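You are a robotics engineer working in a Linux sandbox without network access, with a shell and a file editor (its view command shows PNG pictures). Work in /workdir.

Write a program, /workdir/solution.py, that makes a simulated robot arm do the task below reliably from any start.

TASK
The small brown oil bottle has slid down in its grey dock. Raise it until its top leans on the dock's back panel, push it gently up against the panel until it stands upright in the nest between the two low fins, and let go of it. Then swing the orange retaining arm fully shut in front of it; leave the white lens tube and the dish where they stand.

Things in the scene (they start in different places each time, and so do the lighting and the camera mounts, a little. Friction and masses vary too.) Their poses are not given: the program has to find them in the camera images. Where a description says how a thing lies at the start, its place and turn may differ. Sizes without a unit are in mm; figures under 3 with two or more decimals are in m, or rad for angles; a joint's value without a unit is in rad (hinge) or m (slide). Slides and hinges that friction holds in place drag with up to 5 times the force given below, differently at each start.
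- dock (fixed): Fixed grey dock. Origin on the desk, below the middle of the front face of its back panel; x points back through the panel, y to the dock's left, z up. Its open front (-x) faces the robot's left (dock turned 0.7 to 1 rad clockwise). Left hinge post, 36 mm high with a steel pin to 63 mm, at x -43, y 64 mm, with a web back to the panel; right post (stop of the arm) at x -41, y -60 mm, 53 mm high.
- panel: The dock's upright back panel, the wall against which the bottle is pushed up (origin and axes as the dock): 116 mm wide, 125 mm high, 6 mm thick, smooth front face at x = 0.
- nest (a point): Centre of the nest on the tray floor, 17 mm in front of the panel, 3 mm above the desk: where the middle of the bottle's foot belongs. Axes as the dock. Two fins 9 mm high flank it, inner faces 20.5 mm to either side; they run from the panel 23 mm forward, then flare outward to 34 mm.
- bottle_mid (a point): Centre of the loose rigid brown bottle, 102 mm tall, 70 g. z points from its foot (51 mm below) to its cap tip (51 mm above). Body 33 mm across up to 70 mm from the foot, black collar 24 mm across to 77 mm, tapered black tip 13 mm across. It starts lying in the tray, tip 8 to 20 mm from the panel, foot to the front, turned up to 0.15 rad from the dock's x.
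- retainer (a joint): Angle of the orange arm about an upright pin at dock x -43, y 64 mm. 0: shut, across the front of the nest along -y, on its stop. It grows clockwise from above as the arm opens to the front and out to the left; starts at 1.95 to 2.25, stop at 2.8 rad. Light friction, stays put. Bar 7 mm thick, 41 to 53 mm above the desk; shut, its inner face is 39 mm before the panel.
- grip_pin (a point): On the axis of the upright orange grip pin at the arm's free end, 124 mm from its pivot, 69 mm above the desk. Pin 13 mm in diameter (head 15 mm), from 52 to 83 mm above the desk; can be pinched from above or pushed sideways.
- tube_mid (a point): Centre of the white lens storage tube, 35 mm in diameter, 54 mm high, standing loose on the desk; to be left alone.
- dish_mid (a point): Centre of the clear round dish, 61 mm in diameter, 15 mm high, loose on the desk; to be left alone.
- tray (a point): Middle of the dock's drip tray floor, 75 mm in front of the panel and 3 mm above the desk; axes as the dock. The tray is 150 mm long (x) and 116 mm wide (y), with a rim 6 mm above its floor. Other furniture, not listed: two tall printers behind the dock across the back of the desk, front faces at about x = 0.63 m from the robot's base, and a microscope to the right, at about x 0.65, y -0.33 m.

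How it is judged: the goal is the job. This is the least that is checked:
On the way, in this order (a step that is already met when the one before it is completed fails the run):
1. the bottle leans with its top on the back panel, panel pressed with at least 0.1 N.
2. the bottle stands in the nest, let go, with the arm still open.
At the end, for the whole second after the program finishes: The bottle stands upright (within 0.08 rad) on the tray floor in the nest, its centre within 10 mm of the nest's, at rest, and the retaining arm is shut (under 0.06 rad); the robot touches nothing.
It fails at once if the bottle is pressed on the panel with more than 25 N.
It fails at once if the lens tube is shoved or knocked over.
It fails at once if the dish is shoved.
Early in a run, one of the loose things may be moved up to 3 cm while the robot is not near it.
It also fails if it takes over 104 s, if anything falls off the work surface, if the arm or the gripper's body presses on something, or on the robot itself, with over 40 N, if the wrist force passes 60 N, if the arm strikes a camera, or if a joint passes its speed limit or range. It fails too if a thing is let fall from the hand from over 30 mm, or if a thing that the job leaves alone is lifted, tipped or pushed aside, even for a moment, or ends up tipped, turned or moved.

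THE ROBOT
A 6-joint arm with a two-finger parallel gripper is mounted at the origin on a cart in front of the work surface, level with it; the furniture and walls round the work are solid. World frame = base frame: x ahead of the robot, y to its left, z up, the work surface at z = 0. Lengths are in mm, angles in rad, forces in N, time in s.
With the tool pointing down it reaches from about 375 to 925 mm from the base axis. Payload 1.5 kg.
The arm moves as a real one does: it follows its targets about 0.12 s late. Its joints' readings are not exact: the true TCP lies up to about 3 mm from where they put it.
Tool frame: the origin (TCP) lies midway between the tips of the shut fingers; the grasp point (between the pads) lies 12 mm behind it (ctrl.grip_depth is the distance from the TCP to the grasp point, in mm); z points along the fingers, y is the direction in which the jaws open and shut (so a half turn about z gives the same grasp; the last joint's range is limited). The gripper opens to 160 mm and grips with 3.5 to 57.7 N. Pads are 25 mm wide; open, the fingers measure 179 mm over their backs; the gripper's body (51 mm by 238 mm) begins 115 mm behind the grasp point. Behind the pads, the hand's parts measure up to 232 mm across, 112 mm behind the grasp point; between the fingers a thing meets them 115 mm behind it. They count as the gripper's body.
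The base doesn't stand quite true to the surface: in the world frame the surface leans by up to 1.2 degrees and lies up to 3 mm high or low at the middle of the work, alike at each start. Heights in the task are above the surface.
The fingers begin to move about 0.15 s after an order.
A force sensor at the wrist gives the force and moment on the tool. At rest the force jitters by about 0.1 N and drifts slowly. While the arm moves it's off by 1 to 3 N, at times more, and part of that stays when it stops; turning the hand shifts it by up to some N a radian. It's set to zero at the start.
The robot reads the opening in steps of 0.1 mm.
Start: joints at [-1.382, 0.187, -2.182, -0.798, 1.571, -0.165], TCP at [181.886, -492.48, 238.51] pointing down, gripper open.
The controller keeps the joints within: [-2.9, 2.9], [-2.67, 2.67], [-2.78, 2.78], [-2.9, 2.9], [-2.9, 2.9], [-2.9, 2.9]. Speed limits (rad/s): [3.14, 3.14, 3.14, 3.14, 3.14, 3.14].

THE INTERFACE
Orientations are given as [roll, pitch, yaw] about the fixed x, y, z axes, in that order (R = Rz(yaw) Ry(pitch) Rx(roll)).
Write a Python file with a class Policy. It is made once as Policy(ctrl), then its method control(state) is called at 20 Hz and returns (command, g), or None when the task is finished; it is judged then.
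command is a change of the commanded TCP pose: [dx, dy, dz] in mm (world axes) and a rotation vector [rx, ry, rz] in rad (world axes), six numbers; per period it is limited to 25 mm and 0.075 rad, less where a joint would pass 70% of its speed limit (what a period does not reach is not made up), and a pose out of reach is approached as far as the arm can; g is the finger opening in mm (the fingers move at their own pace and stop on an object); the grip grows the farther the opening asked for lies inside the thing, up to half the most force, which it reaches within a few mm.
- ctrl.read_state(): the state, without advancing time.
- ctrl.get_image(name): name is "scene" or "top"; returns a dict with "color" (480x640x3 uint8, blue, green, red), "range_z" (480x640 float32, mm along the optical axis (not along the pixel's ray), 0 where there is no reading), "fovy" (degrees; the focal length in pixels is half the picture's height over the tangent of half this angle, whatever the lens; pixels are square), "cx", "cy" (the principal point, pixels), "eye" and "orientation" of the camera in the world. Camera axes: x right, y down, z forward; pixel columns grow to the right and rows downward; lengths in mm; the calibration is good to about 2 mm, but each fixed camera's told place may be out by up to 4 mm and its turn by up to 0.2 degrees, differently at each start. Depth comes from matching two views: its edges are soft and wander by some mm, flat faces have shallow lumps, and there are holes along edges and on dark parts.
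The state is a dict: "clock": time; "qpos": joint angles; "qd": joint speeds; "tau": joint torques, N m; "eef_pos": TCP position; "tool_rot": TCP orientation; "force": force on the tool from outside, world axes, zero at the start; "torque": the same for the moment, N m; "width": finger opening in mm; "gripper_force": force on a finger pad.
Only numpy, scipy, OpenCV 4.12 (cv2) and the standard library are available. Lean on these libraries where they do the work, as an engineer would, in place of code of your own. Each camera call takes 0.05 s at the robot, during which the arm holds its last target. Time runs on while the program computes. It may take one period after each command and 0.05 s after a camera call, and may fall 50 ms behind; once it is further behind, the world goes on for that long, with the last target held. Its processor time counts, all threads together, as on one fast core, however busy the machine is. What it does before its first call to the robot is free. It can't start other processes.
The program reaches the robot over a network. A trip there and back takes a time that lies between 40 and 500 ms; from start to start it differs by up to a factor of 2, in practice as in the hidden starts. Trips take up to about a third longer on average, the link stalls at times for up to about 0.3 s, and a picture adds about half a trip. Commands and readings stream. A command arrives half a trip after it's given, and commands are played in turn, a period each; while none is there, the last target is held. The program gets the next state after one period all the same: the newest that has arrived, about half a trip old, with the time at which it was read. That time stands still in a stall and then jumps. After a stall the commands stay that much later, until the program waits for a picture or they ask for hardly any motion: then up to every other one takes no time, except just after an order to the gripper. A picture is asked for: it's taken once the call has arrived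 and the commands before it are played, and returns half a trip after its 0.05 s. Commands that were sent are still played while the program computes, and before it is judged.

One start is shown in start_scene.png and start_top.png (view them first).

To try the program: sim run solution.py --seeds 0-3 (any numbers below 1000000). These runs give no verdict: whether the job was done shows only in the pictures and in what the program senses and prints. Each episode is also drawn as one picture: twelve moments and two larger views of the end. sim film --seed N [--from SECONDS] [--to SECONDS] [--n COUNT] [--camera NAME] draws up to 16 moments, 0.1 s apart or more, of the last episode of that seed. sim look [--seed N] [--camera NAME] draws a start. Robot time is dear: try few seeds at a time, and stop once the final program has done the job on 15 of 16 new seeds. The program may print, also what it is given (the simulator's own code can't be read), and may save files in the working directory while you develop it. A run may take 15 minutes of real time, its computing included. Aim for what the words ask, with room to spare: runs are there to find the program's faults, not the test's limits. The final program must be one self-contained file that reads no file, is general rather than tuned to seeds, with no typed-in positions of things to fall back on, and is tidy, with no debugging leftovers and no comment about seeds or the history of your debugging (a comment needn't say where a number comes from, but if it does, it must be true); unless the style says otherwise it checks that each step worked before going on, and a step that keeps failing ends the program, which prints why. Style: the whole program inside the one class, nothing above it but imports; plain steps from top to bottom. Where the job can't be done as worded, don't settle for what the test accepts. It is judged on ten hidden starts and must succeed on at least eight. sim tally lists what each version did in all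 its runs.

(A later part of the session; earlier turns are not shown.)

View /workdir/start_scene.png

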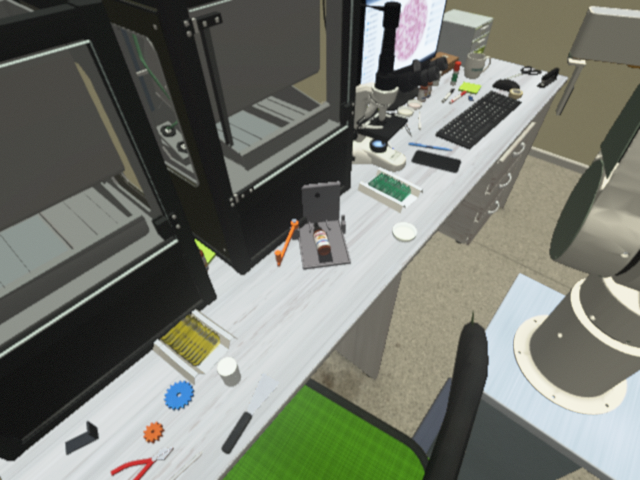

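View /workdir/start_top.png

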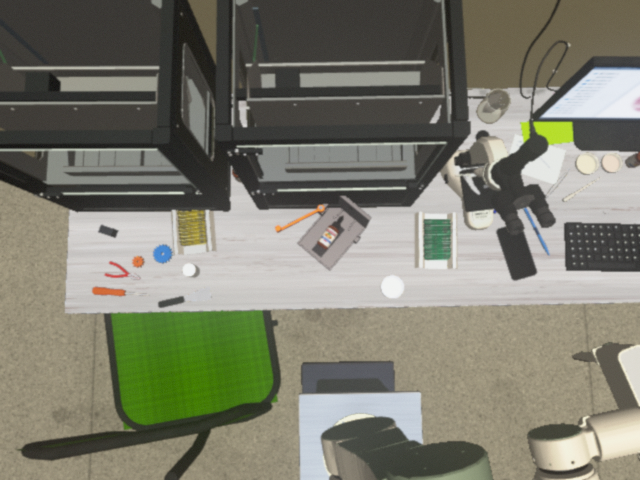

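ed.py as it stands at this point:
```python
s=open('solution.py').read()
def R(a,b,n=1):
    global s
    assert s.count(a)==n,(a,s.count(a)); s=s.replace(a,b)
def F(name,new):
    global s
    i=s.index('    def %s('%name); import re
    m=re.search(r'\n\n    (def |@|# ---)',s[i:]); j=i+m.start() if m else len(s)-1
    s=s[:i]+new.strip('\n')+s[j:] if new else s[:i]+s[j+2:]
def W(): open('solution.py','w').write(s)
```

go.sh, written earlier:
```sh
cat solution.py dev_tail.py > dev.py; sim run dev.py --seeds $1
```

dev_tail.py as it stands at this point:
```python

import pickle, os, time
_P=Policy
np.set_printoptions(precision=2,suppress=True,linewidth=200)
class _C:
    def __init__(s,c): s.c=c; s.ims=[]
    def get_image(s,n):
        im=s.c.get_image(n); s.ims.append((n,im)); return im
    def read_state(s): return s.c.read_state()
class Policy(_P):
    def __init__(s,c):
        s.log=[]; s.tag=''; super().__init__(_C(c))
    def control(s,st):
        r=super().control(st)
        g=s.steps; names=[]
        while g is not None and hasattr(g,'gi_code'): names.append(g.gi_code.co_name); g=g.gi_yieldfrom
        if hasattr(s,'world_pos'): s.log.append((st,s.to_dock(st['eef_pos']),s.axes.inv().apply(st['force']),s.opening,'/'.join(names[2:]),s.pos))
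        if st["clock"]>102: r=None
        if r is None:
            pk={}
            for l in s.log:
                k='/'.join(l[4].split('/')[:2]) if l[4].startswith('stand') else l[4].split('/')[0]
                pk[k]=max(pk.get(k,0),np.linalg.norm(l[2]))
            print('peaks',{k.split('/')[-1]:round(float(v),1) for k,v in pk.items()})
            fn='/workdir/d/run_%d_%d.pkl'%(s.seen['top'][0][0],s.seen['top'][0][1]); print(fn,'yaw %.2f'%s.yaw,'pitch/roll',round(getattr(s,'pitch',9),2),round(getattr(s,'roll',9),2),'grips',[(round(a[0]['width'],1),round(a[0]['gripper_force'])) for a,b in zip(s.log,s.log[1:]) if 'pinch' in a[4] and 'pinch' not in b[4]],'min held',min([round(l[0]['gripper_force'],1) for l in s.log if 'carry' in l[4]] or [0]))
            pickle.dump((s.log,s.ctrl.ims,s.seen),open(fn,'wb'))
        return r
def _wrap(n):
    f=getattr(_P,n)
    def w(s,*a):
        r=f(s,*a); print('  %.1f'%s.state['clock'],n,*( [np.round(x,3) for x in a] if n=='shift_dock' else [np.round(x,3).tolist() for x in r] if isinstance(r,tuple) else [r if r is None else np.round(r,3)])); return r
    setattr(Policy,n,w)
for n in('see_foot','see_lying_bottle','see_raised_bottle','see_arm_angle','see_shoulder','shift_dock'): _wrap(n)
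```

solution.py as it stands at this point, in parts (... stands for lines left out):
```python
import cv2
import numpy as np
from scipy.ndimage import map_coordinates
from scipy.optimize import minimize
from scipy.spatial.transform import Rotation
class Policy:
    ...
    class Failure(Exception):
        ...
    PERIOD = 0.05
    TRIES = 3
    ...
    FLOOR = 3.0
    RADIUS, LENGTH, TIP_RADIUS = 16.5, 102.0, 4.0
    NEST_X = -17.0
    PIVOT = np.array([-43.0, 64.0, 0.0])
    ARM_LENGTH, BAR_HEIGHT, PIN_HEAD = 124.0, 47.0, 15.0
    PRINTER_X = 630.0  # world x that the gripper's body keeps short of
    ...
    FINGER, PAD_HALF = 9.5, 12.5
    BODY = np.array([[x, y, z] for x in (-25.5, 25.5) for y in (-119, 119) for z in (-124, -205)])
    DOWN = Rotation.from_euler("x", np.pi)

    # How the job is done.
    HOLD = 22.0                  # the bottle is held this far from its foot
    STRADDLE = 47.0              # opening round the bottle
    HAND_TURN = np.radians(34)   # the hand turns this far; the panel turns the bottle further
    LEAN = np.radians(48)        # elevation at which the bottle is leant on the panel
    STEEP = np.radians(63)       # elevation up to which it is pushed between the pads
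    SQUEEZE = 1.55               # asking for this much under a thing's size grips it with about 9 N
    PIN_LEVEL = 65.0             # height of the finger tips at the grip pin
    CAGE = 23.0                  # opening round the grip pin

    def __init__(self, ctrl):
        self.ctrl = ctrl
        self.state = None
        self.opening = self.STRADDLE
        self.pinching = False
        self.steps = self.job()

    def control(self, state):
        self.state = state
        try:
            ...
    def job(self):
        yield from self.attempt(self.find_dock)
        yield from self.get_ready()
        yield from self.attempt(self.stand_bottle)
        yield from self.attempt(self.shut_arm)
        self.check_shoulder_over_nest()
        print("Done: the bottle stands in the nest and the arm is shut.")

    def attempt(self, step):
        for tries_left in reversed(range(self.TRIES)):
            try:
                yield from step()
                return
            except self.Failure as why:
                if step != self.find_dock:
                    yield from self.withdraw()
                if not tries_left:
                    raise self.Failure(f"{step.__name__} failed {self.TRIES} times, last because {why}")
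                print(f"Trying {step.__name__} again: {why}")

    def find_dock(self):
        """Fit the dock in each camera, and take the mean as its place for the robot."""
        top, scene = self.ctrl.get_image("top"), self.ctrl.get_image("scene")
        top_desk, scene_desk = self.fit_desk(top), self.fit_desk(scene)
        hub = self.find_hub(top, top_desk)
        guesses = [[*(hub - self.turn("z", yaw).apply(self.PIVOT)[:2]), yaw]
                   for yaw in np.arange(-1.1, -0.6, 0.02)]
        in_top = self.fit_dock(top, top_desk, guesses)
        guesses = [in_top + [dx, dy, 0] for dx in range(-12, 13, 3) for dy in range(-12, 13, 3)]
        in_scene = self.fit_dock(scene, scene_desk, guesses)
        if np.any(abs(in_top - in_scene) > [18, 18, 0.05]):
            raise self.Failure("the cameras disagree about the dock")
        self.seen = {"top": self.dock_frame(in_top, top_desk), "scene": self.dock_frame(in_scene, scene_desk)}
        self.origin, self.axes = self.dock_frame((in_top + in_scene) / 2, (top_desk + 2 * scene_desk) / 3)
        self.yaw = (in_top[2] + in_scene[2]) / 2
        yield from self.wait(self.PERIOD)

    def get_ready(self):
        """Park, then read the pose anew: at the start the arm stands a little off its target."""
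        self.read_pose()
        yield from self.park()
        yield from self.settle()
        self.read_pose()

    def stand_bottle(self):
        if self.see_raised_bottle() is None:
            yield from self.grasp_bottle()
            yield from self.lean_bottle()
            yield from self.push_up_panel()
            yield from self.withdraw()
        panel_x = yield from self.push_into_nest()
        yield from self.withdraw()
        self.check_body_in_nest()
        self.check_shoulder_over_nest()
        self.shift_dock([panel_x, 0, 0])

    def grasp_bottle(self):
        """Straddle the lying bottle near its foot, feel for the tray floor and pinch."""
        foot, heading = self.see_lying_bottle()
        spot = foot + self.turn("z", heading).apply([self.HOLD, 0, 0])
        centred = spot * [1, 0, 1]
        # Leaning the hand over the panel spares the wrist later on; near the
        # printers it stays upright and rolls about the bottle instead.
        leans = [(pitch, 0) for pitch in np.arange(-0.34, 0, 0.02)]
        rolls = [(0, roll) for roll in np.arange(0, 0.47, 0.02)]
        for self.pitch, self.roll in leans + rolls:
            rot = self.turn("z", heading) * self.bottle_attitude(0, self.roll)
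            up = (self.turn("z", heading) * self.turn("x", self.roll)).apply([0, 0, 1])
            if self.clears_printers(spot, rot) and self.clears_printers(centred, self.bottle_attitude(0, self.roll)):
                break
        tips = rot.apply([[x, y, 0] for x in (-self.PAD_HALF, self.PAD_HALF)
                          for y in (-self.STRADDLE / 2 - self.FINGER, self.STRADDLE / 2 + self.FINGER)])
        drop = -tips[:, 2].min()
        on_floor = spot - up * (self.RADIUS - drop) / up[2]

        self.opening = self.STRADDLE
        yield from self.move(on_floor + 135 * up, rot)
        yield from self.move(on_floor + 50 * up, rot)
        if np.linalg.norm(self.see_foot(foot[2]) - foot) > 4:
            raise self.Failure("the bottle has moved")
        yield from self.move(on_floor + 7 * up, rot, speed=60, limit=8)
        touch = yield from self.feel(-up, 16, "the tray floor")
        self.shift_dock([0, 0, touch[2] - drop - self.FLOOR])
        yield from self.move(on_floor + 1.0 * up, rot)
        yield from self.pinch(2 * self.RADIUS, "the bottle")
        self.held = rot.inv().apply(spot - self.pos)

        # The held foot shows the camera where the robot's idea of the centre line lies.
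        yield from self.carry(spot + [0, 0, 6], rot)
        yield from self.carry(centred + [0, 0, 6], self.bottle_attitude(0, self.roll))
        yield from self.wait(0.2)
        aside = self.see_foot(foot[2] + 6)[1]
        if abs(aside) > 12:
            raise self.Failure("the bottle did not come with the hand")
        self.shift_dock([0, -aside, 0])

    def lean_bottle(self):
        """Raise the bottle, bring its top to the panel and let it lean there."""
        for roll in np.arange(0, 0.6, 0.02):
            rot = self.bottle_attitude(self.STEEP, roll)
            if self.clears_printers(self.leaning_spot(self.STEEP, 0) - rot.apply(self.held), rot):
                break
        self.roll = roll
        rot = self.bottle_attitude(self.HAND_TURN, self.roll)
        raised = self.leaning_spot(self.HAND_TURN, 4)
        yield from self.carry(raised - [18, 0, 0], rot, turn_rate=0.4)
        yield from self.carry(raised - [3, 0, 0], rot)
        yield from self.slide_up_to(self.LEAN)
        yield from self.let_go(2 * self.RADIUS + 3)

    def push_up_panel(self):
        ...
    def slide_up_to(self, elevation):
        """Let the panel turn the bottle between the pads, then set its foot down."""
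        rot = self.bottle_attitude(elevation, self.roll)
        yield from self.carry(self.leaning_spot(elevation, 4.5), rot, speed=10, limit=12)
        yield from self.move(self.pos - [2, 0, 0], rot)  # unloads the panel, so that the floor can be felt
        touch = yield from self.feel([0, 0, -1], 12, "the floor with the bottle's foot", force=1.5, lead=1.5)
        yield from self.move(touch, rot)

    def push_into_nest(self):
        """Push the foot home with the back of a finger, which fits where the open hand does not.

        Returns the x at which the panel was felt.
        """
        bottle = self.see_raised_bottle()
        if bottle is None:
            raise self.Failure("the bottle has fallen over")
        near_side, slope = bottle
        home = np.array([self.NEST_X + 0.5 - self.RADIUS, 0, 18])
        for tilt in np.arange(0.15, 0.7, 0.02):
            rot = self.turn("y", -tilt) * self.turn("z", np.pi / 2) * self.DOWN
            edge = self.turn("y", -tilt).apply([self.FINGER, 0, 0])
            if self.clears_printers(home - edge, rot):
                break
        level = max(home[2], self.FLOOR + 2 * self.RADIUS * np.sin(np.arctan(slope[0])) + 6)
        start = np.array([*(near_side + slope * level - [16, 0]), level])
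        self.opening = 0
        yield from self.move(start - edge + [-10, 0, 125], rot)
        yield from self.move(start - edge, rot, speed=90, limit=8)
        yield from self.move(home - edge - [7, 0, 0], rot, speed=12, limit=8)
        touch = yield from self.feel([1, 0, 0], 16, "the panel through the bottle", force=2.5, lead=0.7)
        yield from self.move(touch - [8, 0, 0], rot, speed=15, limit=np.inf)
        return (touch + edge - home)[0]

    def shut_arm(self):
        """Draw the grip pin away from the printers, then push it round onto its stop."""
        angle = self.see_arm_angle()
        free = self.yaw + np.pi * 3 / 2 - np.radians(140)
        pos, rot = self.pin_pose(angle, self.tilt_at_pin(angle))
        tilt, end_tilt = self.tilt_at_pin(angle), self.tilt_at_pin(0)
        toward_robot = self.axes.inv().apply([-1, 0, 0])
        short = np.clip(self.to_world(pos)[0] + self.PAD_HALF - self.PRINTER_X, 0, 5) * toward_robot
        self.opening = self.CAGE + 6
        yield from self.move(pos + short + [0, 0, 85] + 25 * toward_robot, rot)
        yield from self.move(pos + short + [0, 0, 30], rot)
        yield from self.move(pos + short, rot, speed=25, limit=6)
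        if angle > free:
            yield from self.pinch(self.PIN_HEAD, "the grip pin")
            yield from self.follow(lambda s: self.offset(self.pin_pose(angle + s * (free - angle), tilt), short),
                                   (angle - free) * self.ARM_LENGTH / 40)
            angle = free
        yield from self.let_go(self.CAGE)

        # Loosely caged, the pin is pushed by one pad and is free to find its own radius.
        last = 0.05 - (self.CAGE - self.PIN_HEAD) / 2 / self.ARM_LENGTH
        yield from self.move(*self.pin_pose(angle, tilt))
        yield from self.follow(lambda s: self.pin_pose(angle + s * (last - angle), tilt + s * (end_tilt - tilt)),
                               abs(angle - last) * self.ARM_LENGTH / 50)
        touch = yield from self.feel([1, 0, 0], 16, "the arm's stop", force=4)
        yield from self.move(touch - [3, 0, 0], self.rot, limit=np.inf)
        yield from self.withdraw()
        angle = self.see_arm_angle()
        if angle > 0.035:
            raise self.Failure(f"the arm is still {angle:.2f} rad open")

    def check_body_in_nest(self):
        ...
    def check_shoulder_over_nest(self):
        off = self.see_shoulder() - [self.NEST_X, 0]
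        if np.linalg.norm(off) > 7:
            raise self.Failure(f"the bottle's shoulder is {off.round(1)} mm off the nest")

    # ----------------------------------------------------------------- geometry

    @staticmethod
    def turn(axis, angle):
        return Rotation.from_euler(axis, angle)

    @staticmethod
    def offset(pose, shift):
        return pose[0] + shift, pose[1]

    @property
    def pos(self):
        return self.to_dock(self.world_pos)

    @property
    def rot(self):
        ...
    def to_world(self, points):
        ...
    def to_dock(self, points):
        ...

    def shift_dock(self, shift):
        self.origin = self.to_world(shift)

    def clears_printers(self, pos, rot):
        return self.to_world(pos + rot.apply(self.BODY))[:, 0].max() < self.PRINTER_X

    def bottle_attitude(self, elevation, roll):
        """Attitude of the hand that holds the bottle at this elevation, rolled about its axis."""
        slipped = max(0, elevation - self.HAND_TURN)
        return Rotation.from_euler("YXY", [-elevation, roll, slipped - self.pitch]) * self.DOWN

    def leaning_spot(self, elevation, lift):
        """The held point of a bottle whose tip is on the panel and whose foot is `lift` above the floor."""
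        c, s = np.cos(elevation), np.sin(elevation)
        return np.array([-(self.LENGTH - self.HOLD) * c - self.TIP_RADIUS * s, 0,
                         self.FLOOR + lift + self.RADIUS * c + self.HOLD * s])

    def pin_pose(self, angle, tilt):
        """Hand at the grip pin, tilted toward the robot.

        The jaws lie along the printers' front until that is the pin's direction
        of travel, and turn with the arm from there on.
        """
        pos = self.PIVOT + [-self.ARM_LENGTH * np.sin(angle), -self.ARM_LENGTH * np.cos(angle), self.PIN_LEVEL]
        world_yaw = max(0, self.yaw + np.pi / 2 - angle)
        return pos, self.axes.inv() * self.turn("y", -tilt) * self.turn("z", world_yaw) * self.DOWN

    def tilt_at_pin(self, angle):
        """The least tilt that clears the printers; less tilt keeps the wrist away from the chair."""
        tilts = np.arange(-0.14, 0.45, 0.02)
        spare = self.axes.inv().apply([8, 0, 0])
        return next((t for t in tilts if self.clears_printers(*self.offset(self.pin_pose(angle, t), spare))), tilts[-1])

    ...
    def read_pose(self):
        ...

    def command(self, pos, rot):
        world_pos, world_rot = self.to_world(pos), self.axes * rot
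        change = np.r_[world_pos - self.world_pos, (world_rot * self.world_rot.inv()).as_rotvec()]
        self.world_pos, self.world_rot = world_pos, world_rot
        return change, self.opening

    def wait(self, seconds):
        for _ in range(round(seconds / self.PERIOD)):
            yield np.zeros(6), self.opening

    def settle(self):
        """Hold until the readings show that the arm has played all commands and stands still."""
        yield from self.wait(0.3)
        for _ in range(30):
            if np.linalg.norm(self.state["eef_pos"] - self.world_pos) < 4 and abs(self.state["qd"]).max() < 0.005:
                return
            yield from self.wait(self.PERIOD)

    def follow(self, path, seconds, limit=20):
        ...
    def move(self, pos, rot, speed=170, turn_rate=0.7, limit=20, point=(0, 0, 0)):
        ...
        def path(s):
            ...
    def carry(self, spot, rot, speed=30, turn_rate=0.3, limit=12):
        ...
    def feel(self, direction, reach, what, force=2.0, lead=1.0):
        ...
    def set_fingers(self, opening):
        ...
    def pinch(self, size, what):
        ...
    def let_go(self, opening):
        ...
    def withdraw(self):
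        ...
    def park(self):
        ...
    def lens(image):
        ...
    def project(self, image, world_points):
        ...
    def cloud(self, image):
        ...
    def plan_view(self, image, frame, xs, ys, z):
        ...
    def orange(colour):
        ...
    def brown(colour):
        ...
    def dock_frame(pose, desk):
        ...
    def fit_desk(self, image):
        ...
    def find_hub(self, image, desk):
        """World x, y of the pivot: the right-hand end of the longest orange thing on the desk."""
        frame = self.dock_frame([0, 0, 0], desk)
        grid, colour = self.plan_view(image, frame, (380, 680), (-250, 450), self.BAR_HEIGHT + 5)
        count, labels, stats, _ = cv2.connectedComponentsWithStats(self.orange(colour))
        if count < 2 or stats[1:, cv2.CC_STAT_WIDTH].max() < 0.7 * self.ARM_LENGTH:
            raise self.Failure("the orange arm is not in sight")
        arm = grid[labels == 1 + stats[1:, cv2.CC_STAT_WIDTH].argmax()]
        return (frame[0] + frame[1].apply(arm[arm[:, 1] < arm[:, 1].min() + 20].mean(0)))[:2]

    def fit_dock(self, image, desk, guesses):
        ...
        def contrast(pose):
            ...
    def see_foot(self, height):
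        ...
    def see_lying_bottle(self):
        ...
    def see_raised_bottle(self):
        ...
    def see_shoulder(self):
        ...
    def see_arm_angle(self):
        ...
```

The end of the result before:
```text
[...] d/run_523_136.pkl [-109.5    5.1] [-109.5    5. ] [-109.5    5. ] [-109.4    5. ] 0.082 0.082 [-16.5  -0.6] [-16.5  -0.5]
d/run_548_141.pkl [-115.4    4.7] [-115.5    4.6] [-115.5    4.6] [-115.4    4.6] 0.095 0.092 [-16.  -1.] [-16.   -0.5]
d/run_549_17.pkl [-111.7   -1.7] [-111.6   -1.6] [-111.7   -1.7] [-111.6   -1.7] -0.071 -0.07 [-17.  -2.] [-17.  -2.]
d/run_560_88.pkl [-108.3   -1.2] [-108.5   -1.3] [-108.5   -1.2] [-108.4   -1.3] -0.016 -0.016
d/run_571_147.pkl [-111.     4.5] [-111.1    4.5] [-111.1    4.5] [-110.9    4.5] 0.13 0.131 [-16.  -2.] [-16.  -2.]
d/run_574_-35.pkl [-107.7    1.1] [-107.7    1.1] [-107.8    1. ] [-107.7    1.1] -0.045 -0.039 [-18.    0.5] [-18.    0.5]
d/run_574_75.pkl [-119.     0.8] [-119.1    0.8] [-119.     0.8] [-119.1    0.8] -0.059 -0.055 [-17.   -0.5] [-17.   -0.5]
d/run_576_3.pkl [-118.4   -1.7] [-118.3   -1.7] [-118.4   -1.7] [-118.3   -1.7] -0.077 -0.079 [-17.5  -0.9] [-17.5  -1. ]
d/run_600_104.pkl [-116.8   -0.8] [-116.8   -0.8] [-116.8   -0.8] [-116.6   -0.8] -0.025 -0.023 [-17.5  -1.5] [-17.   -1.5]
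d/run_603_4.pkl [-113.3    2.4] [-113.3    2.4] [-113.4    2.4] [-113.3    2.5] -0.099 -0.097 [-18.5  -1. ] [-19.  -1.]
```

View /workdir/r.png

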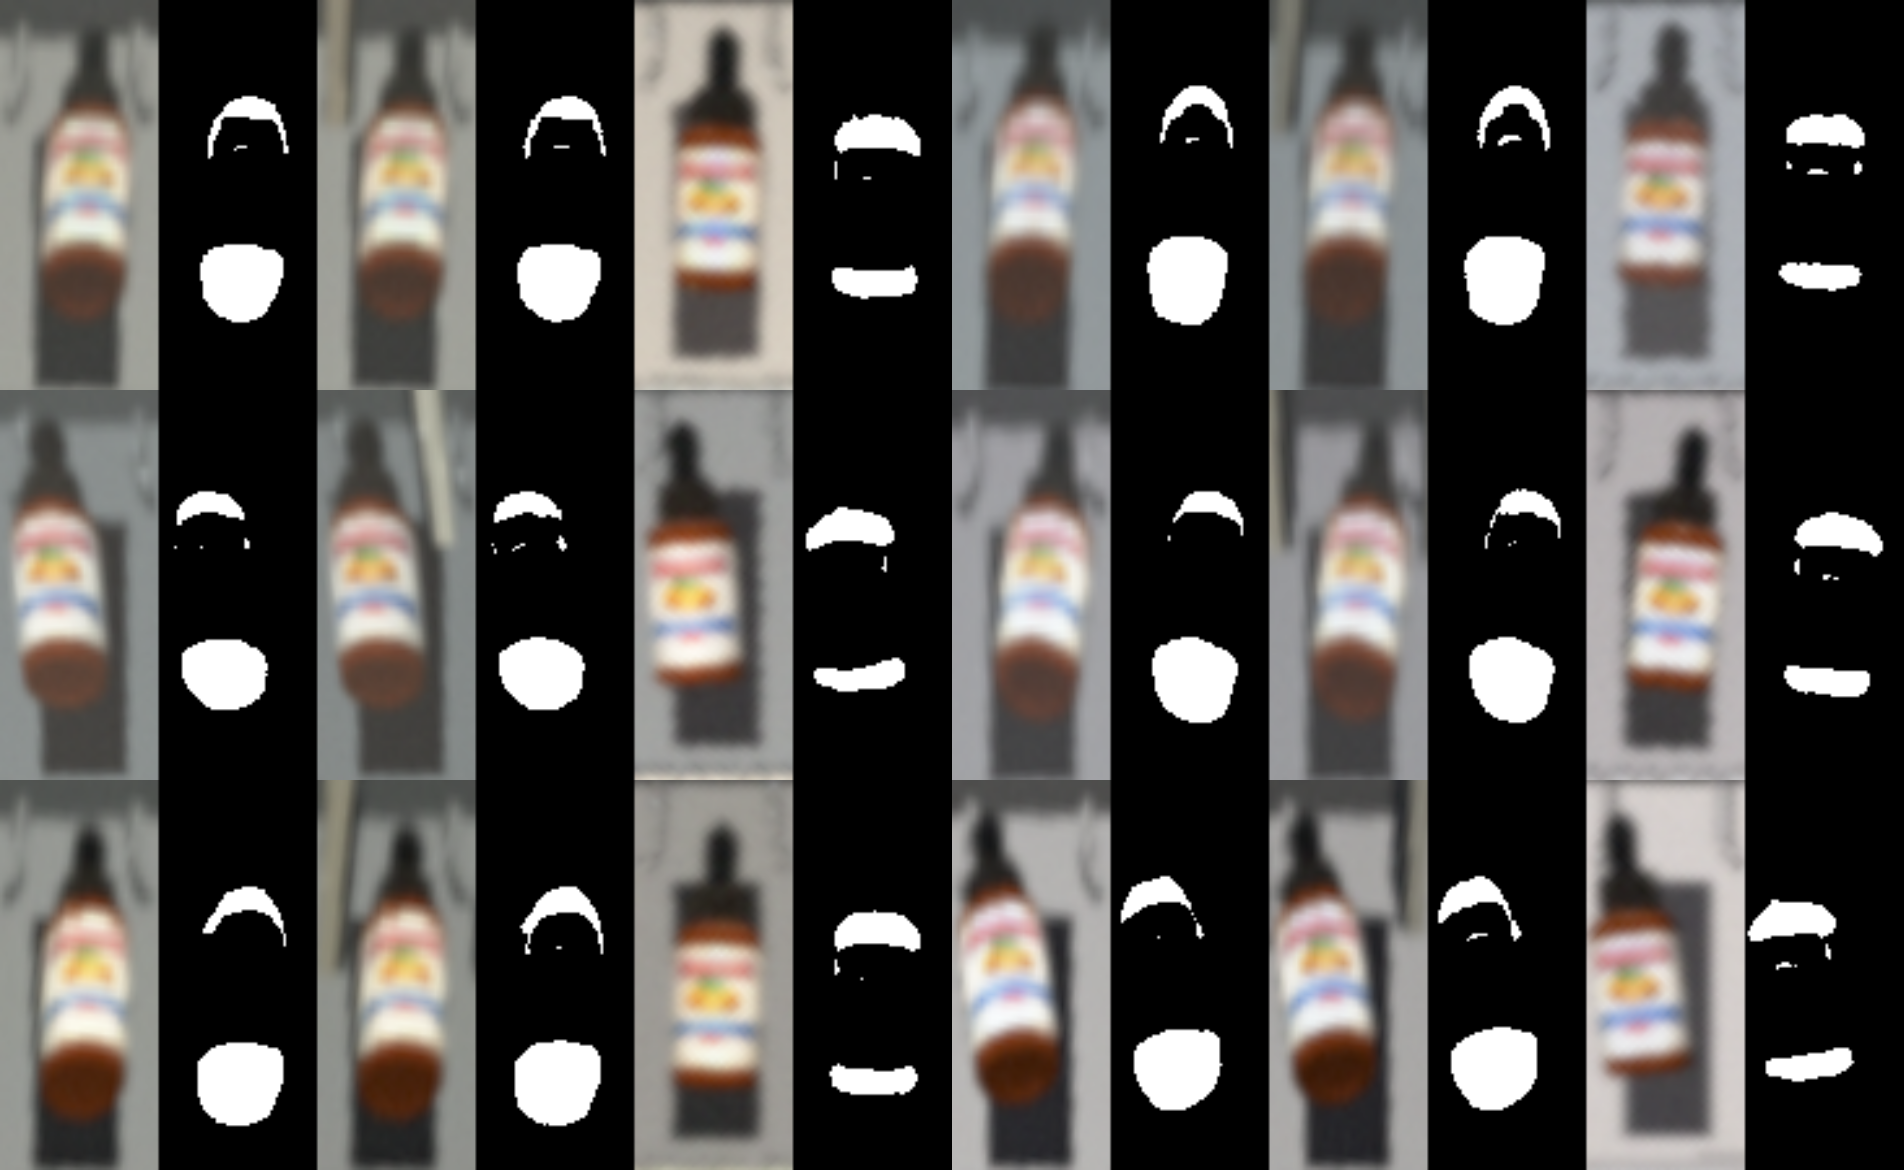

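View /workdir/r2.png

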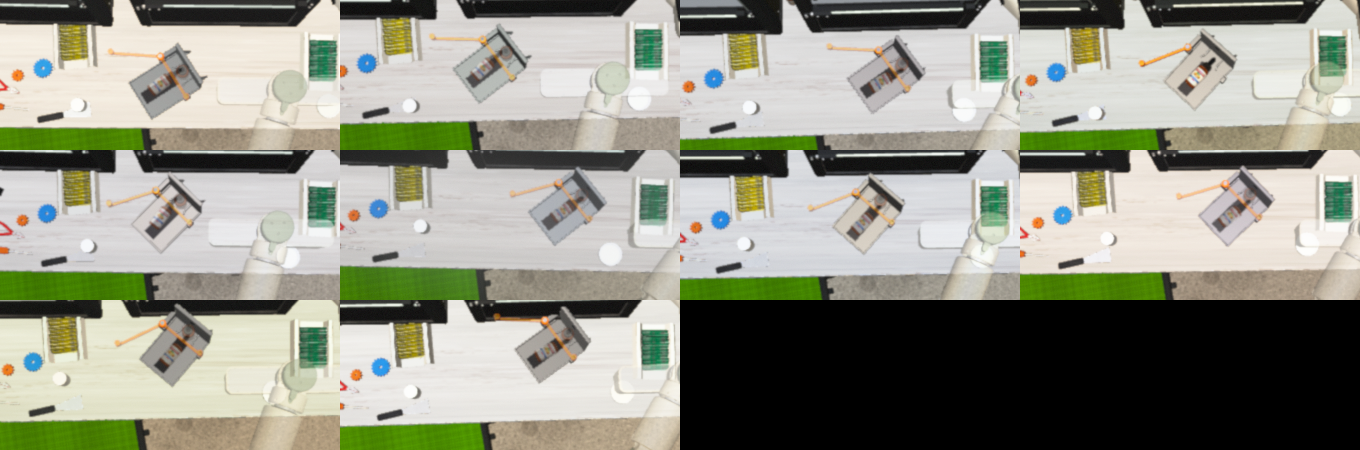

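```bash
cd /workdir; cat > e4.py <<'E'
import ed; from ed import R,F,W
R("""        for tilt in np.arange(0.15, 0.7, 0.02):
            rot = self.turn("y", -tilt) * self.turn("z", np.pi / 2) * self.DOWN
            edge = self.turn("y", -tilt).apply([self.FINGER, 0, 0])
""","""        # Tilt away from the panel, and then to the right, until the body clears the printers.
        for amount in np.arange(0.15, 0.75, 0.02):
            tilt = Rotation.from_euler("yx", [-min(amount, 0.45), max(0, amount - 0.45)])
            rot = tilt * self.turn("z", np.pi / 2) * self.DOWN
            edge = tilt.apply([self.FINGER, 0, 0])
""")
R("""        for self.pitch, self.roll in leans + rolls:
            rot = self.turn("z", heading) * self.bottle_attitude(0, self.roll)
            up = (self.turn("z", heading) * self.turn("x", self.roll)).apply([0, 0, 1])
            if self.clears_printers(spot, rot) and self.clears_printers(centred, self.bottle_attitude(0, self.roll)):
                break
""","""        for pitch, roll in leans + rolls:
            self.pitch, self.roll = pitch, roll
            straight = self.bottle_attitude(0)
            rot = self.turn("z", heading) * straight
            if self.clears_printers(spot, rot) and self.clears_printers(centred, straight):
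                break
        up = Rotation.from_euler("xz", [self.roll, heading]).apply([0, 0, 1])
""")
R("self.carry(centred + [0, 0, 6], self.bottle_attitude(0, self.roll))","self.carry(centred + [0, 0, 6], straight)")
R("""            rot = self.bottle_attitude(self.STEEP, roll)
""","""            self.roll = roll
            rot = self.bottle_attitude(self.STEEP)
""")
R("""        self.roll = roll
        rot = self.bottle_attitude(self.HAND_TURN, self.roll)""","""        rot = self.bottle_attitude(self.HAND_TURN)""")
R("self.bottle_attitude(elevation, self.roll)","self.bottle_attitude(elevation)")
R("def bottle_attitude(self, elevation, roll):","def bottle_attitude(self, elevation):")
R("at this elevation, rolled about its axis.","at this elevation.")
R("[-elevation, roll, slipped","[-elevation, self.roll, slipped")
R("""        on_floor = spot - up * (self.RADIUS - drop) / up[2]
""","""        on_floor = spot - up * (self.RADIUS - drop) / up[2]
        near_rim = abs((on_floor + tips)[:, 1]).max() > 50
        hover = 13 if near_rim else 7
""")
R("on_floor + 7 * up","on_floor + hover * up")
R('self.feel(-up, 16, "the tray floor")','self.feel(-up, hover + 9, "the tray floor")')
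R("""        self.state = None
        self.opening = self.STRADDLE
        self.pinching = False
""","""        self.state = None
        self.world_pos = self.world_rot = None     # commanded pose of the TCP
        self.opening, self.pinching = self.STRADDLE, False
        self.seen = {}                             # the dock's frame as each camera sees it
        self.origin = self.axes = self.yaw = None  # the dock's frame for the robot, corrected as it works
        self.held = None                           # held point of the bottle's axis, in the tool frame
        self.pitch = self.roll = 0.0               # of the hand on the bottle
""")
R("asking for this much under a thing's size grips it with about 9 N","an opening this much under its size holds the bottle with about 9 N")
R("""        yield from self.attempt(self.find_dock)
""","""        yield from self.attempt(self.find_dock, recover=self.pause)
""")
R("self.attempt(self.stand_bottle)","self.attempt(self.stand_bottle, recover=self.withdraw)")
R("self.attempt(self.shut_arm)","self.attempt(self.shut_arm, recover=self.withdraw)")
R("def attempt(self, step):","def attempt(self, step, recover):")
R("""                if step != self.find_dock:
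                    yield from self.withdraw()
""","""                yield from recover()
""")
R("""        self.yaw = (in_top[2] + in_scene[2]) / 2
        yield from self.wait(self.PERIOD)
""","""        self.yaw = (in_top[2] + in_scene[2]) / 2
        yield from self.pause()
""")
R("""    def wait(self, seconds):""","""    def wait(self, seconds=PERIOD):""")
R("recover=self.pause","recover=self.wait"); R("self.pause()","self.wait()")
ed.s=ed.s.replace("self.wait(self.PERIOD)","self.wait()")
R("""        count, labels, stats, _ = cv2.connectedComponentsWithStats(self.orange(colour))
""","""        plastic = cv2.morphologyEx(self.orange(colour), cv2.MORPH_CLOSE, np.ones((7, 7), np.uint8))
        count, labels, stats, _ = cv2.connectedComponentsWithStats(plastic)
""")
R("""        free = self.yaw + np.pi * 3 / 2 - np.radians(140)
        pos, rot = self.pin_pose(angle, self.tilt_at_pin(angle))
        tilt, end_tilt = self.tilt_at_pin(angle), self.tilt_at_pin(0)
        toward_robot = self.axes.inv().apply([-1, 0, 0])
""","""        free = self.yaw + np.radians(130)  # the arm then stands 50 degrees off the printers' front
        tilt, end_tilt = self.tilt_at_pin(angle), self.tilt_at_pin(0)
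        pos, rot = self.pin_pose(angle, tilt)
        # Close to the printers the pads take the pin near their far edge.
        toward_robot = self.axes.inv().apply([-1, 0, 0])
""")
R("""            yield from self.follow(lambda s: self.offset(self.pin_pose(angle + s * (free - angle), tilt), short),
""","""            yield from self.follow(lambda s: self.pin_pose(angle + s * (free - angle), tilt, short),
""")
R("def pin_pose(self, angle, tilt):","def pin_pose(self, angle, tilt, shift=0):")
R("return pos, self.axes.inv() * self.turn(\"y\", -tilt)","return pos + shift, self.axes.inv() * self.turn(\"y\", -tilt)")
R("*self.offset(self.pin_pose(angle, t), spare)","*self.pin_pose(angle, t, spare)")
R("""    @staticmethod
    def offset(pose, shift):
        return pose[0] + shift, pose[1]

""","")
R("    def stand_bottle(self):\n","    def stand_bottle(self):\n        \"\"\"Bring the bottle into the nest; one that is already raised needs only the last push.\"\"\"\n")
W()
E
python3 e4.py; python3 mock.py | grep '(608\|(515, 155'; sed -i "s/for n in('see_foot','see_lying_bottle',/for n in('see_lying_bottle',/" dev_tail.py; sh go.sh 8; sh go.sh 100-103
```

```text
(515, 155, -1) T 59.9 p/r -0.34 0.00 q3 0.20(park) q4 1.24(push_u) q5 1.33(lean_b) chair 25.13(lean_b) p4z 278.93(push_u) printer 20.04(grasp_) low 113.56(grasp_) qd -1.45(withdr)
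(515, 155, -1) T 59.7 p/r -0.34 0.00 q3 0.20(park) q4 1.24(push_u) q5 1.33(lean_b) chair 25.13(lean_b) p4z 278.93(push_u) printer 15.29(grasp_) low 113.79(grasp_) qd -1.47(withdr)
(515, 155, -0.7) T 59.5 p/r -0.34 0.00 q3 0.20(park) q4 1.00(lean_b) q5 1.36(lean_b) chair 12.51(lean_b) p4z 263.57(push_u) printer 39.98(grasp_) low 114.02(grasp_) qd -1.51(withdr)
(515, 155, -0.7) T 59.55 p/r -0.34 0.00 q3 0.20(park) q4 1.00(lean_b) q5 1.36(lean_b) chair 12.95(lean_b) p4z 263.57(push_u) printer 42.58(grasp_) low 114.37(grasp_) qd -1.51(withdr)
(608, -45, -1) T 59.55 p/r 0.00 0.24 q3 0.17(grasp_) q4 0.35(lean_b) q5 1.21(lean_b) chair 95.21(lean_b) p4z 148.31(lean_b) printer 10.95(grasp_) low 70.54(push_i) qd -1.56(withdr)
(608, -45, -1) T 59.25 p/r 0.00 0.24 q3 0.21(withdr) q4 0.35(lean_b) q5 1.21(lean_b) chair 94.81(lean_b) p4z 148.33(lean_b) printer 10.56(grasp_) low 70.54(push_i) qd -1.52(withdr)
(608, -45, -0.7) T 59.55 p/r 0.00 0.00 q3 0.22(withdr) q4 0.40(lean_b) q5 1.19(lean_b) chair 97.97(lean_b) p4z 158.80(push_u) printer 10.08(grasp_) low 71.36(push_i) qd -1.57(withdr)
(608, -45, -0.7) T 59.6 p/r 0.00 0.00 q3 0.23(withdr) q4 0.41(lean_b) q5 1.19(lean_b) chair 99.16(lean_b) p4z 157.15(push_u) printer 10.52(push_i) low 71.36(push_i) qd -1.58(withdr)
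(608, 155, -1) T 60.25 p/r 0.00 0.24 q3 0.20(park) q4 0.70(grasp_) q5 1.04(lean_b) chair 26.64(lean_b) p4z 181.24(lean_b) printer 10.95(grasp_) low 71.74(push_i) qd -1.35(withdr)
(608, 155, -1) T 59.9 p/r 0.00 0.24 q3 0.20(park) q4 0.75(lean_b) q5 1.04(lean_b) chair 26.69(lean_b) p4z 181.24(lean_b) printer 10.57(grasp_) low 71.74(push_i) qd -1.37(withdr)
(608, 155, -0.7) T 60.25 p/r 0.00 0.00 q3 0.20(park) q4 0.91(lean_b) q5 1.05(lean_b) chair 23.34(lean_b) p4z 192.82(push_u) printer 10.08(grasp_) low 72.56(push_i) qd -1.37(withdr)
(608, 155, -0.7) T 60.3 p/r 0.00 0.00 q3 0.20(park) q4 0.90(lean_b) q5 1.05(lean_b) chair 23.61(lean_b) p4z 191.07(push_u) printer 10.53(push_i) low 72.56(push_i) qd -1.37(withdr)
seed 8: stopped at 0.48 s: the program stopped with an error, or used up its computing time (0.48 s)
  peaks (forces smoothed over 0.04 s; joint_speed as a share of its limit): {'wrist_N': 0.04, 'joint_speed': 0.0}
  printed:
    Traceback (most recent call last):
      File "/workdir/dev.py", line 596, in control
        if hasattr(s,'world_pos'): s.log.append((st,s.to_dock(st['eef_pos']),s.axes.inv().apply(st['force']),s.opening,'/'.join(names[2:]),s.pos))
                                                                                                                                           ^^^^^
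      File "/workdir/dev.py", line 277, in pos
        return self.to_dock(self.world_pos)
               ~~~~~~~~~~~~^^^^^^^^^^^^^^^^
      File "/workdir/dev.py", line 287, in to_dock
        return self.axes.inv().apply(points - self.origin)
                                     ~~~~~~~^~~~~~~~~~~~~
    TypeError: unsupported operand type(s) for -: 'NoneType' and 'float'
1 run
seed 100: stopped at 0.45 s: the program stopped with an error, or used up its computing time (0.45 s)
  peaks (forces smoothed over 0.04 s; joint_speed as a share of its limit): {'wrist_N': 0.04, 'joint_speed': 0.0}
  printed:
    Traceback (most recent call last):
      File "/workdir/dev.py", line 596, in control
        if hasattr(s,'world_pos'): s.log.append((st,s.to_dock(st['eef_pos']),s.axes.inv().apply(st['force']),s.opening,'/'.join(names[2:]),s.pos))
                                                                                                                                           ^^^^^
      File "/workdir/dev.py", line 277, in pos
        return self.to_dock(self.world_pos)
               ~~~~~~~~~~~~^^^^^^^^^^^^^^^^
      File "/workdir/dev.py", line 287, in to_dock
        return self.axes.inv().apply(points - self.origin)
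                                     ~~~~~~~^~~~~~~~~~~~~
    TypeError: unsupported operand type(s) for -: 'NoneType' and 'float'
seed 101: stopped at 0.42 s: the program stopped with an error, or used up its computing time (0.42 s)
  peaks (forces smoothed over 0.04 s; joint_speed as a share of its limit): {'wrist_N': 0.04, 'joint_speed': 0.0}
  printed:
    Traceback (most recent call last):
      File "/workdir/dev.py", line 596, in control
        if hasattr(s,'world_pos'): s.log.append((st,s.to_dock(st['eef_pos']),s.axes.inv().apply(st['force']),s.opening,'/'.join(names[2:]),s.pos))
                                                                                                                                           ^^^^^
      File "/workdir/dev.py", line 277, in pos
        return self.to_dock(self.world_pos)
               ~~~~~~~~~~~~^^^^^^^^^^^^^^^^
      File "/workdir/dev.py", line 287, in to_dock
        return self.axes.inv().apply(points - self.origin)
                                     ~~~~~~~^~~~~~~~~~~~~
    TypeError: unsupported operand type(s) for -: 'NoneType' and 'float'
seed 102: stopped at 0.49 s: the program stopped with an error, or used up its computing time (0.49 s)
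  peaks (forces smoothed over 0.04 s; joint_speed as a share of its limit): {'wrist_N': 0.04, 'joint_speed': 0.0}
  printed:
    Traceback (most recent call last):
      File "/workdir/dev.py", line 596, in control
        if hasattr(s,'world_pos'): s.log.append((st,s.to_dock(st['eef_pos']),s.axes.inv().apply(st['force']),s.opening,'/'.join(names[2:]),s.pos))
                                                                                                                                           ^^^^^
      File "/workdir/dev.py", line 277, in pos
        return self.to_dock(self.world_pos)
               ~~~~~~~~~~~~^^^^^^^^^^^^^^^^
      File "/workdir/dev.py", line 287, in to_dock
        return self.axes.inv().apply(points - self.origin)
                                     ~~~~~~~^~~~~~~~~~~~~
    TypeError: unsupported operand type(s) for -: 'NoneType' and 'float'
seed 103: stopped at 0.45 s: the program stopped with an error, or used up its computing time (0.45 s)
  peaks (forces smoothed over 0.04 s; joint_speed as a share of its limit): {'wrist_N': 0.04, 'joint_speed': 0.0}
  printed:
    Traceback (most recent call last):
      File "/workdir/dev.py", line 596, in control
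        if hasattr(s,'world_pos'): s.log.append((st,s.to_dock(st['eef_pos']),s.axes.inv().apply(st['force']),s.opening,'/'.join(names[2:]),s.pos))
                                                                                                                                           ^^^^^
      File "/workdir/dev.py", line 277, in pos
        return self.to_dock(self.world_pos)
               ~~~~~~~~~~~~^^^^^^^^^^^^^^^^
      File "/workdir/dev.py", line 287, in to_dock
        return self.axes.inv().apply(points - self.origin)
                                     ~~~~~~~^~~~~~~~~~~~~
    TypeError: unsupported operand type(s) for -: 'NoneType' and 'float'
4 run
```

```bash
cd /workdir; sed -i "s/if hasattr(s,'world_pos')/if s.world_pos is not None/" dev_tail.py; sh go.sh 8 | tee o.txt; grep -q Traceback o.txt || sh go.sh 10-13
```

```text
seed 8: ran (64.8 s, 0.19 s of it while the program computed)
  peaks (forces smoothed over 0.04 s; joint_speed as a share of its limit): {'wrist_N': 14.83, 'joint_speed': 0.48}
  printed:
      3.4 see_raised_bottle None
      3.4 see_lying_bottle [-108.434, -1.172, 19.5] -0.013
      12.7 shift_dock [ 0.    0.   -4.76]
      14.6 shift_dock [0.   1.66 0.  ]
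      29.9 see_raised_bottle [-66.39, -0.78] [0.482, 0.022]
      44.3 see_raised_bottle [-26.129, -1.774] [-0.011, 0.041]
      44.3 see_shoulder [-17.5  -1. ]
      44.3 shift_dock [-1.28  0.    0.  ]
      44.3 see_arm_angle 2.034
      62.7 see_arm_angle -0.01
      62.7 see_shoulder [-18.   -1.5]
    Done: the bottle stands in the nest and the arm is shut.
    peaks {'park': 3.1, 'settle': 2.0, 'grasp_bottle': 14.7, 'lean_bottle': 6.0, 'push_up_panel': 6.8, 'withdraw': 3.8, 'push_into_nest': 4.3, 'shut_arm': 7.9, '': 2.0}
    /workdir/d/run_560_88.pkl yaw -0.77 pitch/roll -0.18 0.0 grips [(31.6, 8), (31.6, 9), (13.9, 20)] min held 8.2
seed 8 drawn, picture: /workdir/pics/film_30_8.png
1 run
seed 10: ran (80.23 s, 0.41 s of it while the program computed)
  peaks (forces smoothed over 0.04 s; joint_speed as a share of its limit): {'wrist_N': 10.57, 'joint_speed': 0.5}
  printed:
      2.9 see_raised_bottle None
      2.9 see_lying_bottle [-113.777, -3.27, 19.5] 0.084
      10.2 shift_dock [0.   0.   0.95]
      12.2 shift_dock [ 0.   -1.54  0.  ]
    Trying stand_bottle again: the fingers did not close on the leaning bottle
      27.9 see_raised_bottle None
      27.9 see_lying_bottle [-96.455, -6.892, 19.5] 0.232
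      35.7 shift_dock [ 0.    0.   -0.07]
      38.3 shift_dock [0.   0.02 0.  ]
    Trying stand_bottle again: the fingers did not close on the leaning bottle
      53.4 see_raised_bottle None
      53.4 see_lying_bottle [-96.551, -7.107, 19.5] 0.235
      61.0 shift_dock [0.   0.   0.04]
      63.5 shift_dock [ 0.   -0.13  0.  ]
    Stopped: stand_bottle failed 3 times, last because the fingers did not close on the leaning bottle
    peaks {'park': 3.1, 'settle': 1.3, 'grasp_bottle': 11.2, 'lean_bottle': 8.6, 'push_up_panel': 1.0, 'withdraw': 3.4, '': 1.2}
    /workdir/d/run_602_-47.pkl yaw -0.95 pitch/roll 0 0.14 grips [(32.0, 22), (29.3, 1), (31.9, 20), (29.3, 0), (31.9, 20), (29.3, 0)] min held 18.4
seed 11: ran (64.58 s, 0.23 s of it while the program computed)
  peaks (forces smoothed over 0.04 s; joint_speed as a share of its limit): {'wrist_N': 12.54, 'joint_speed': 0.46}
  printed:
      3.1 see_raised_bottle None
      3.1 see_lying_bottle [-118.294, 4.514, 19.5] -0.093
      10.8 shift_dock [0.   0.   0.59]
      12.9 shift_dock [0.   3.47 0.  ]
      29.0 see_raised_bottle [-63.514, -2.792] [0.433, 0.066]
      44.0 see_raised_bottle [-23.169, 0.571] [-0.052, 0.021]
      44.0 see_shoulder [-17.5   -0.35]
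      44.0 shift_dock [0.63 0.   0.  ]
      44.0 see_arm_angle 2.162
      62.8 see_arm_angle 0.0
      62.8 see_shoulder [-17.5  -0.5]
    Done: the bottle stands in the nest and the arm is shut.
    peaks {'park': 1.7, 'settle': 1.5, 'grasp_bottle': 12.8, 'lean_bottle': 5.7, 'push_up_panel': 7.3, 'withdraw': 4.5, 'push_into_nest': 6.1, 'shut_arm': 11.9, '': 0.2}
    /workdir/d/run_519_43.pkl yaw -0.99 pitch/roll -0.34 0.0 grips [(31.6, 10), (31.6, 9), (13.9, 20)] min held 7.5
seed 12: ran (67.14 s, 0.91 s of it while the program computed)
  peaks (forces smoothed over 0.04 s; joint_speed as a share of its limit): {'wrist_N': 11.92, 'joint_speed': 0.45}
  printed:
      3.3 see_raised_bottle None
      3.3 see_lying_bottle [-115.977, -2.144, 19.5] -0.098
      11.9 shift_dock [ 0.    0.   -2.92]
      14.0 shift_dock [0.   0.04 0.  ]
      29.6 see_raised_bottle [-70.797, 4.796] [0.529, -0.067]
      46.1 see_raised_bottle [-28.778, 2.956] [0.032, -0.11]
      46.1 see_shoulder [-17.5  -4. ]
      46.1 shift_dock [1.9 0.  0. ]
      46.1 see_arm_angle 2.104
      65.0 see_arm_angle -0.011
      65.0 see_shoulder [-17.5  -4. ]
    Done: the bottle stands in the nest and the arm is shut.
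    peaks {'park': 1.7, 'settle': 1.8, 'grasp_bottle': 11.0, 'lean_bottle': 9.5, 'push_up_panel': 7.1, 'withdraw': 3.0, 'push_into_nest': 5.4, 'shut_arm': 12.0, '': 1.1}
    /workdir/d/run_595_38.pkl yaw -0.95 pitch/roll 0 0.12 grips [(32.0, 22), (31.9, 18), (13.9, 20)] min held 13.1
seed 13: ran (66.69 s, 0.42 s of it while the program computed)
  peaks (forces smoothed over 0.04 s; joint_speed as a share of its limit): {'wrist_N': 15.15, 'joint_speed': 0.47}
  printed:
      3.4 see_raised_bottle None
      3.4 see_lying_bottle [-119.151, 4.221, 19.5] -0.129
      11.9 shift_dock [ 0.    0.   -1.32]
      14.1 shift_dock [ 0.   -2.44  0.  ]
      31.3 see_raised_bottle [-66.4, 1.602] [0.5, -0.021]
      45.9 see_raised_bottle [-29.201, -0.17] [0.079, 0.003]
      45.9 see_shoulder [-16.2  -1.5]
      45.9 shift_dock [-1.27  0.    0.  ]
      45.9 see_arm_angle 2.125
      64.7 see_arm_angle 0.0
      64.7 see_shoulder [-16.5  -1.5]
    Done: the bottle stands in the nest and the arm is shut.
    peaks {'park': 1.9, 'settle': 0.9, 'grasp_bottle': 15.4, 'lean_bottle': 5.7, 'push_up_panel': 6.7, 'withdraw': 2.8, 'push_into_nest': 4.9, 'shut_arm': 8.3, '': 1.8}
    /workdir/d/run_574_103.pkl yaw -0.92 pitch/roll 0 0.0 grips [(31.8, 12), (31.6, 8), (13.9, 20)] min held 7.8
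seed 10 drawn, picture: /workdir/pics/film_34_10.png
seed 11 drawn, picture: /workdir/pics/film_34_11.png
seed 12 drawn, picture: /workdir/pics/film_34_12.png
seed 13 drawn, picture: /workdir/pics/film_34_13.png
4 run
```

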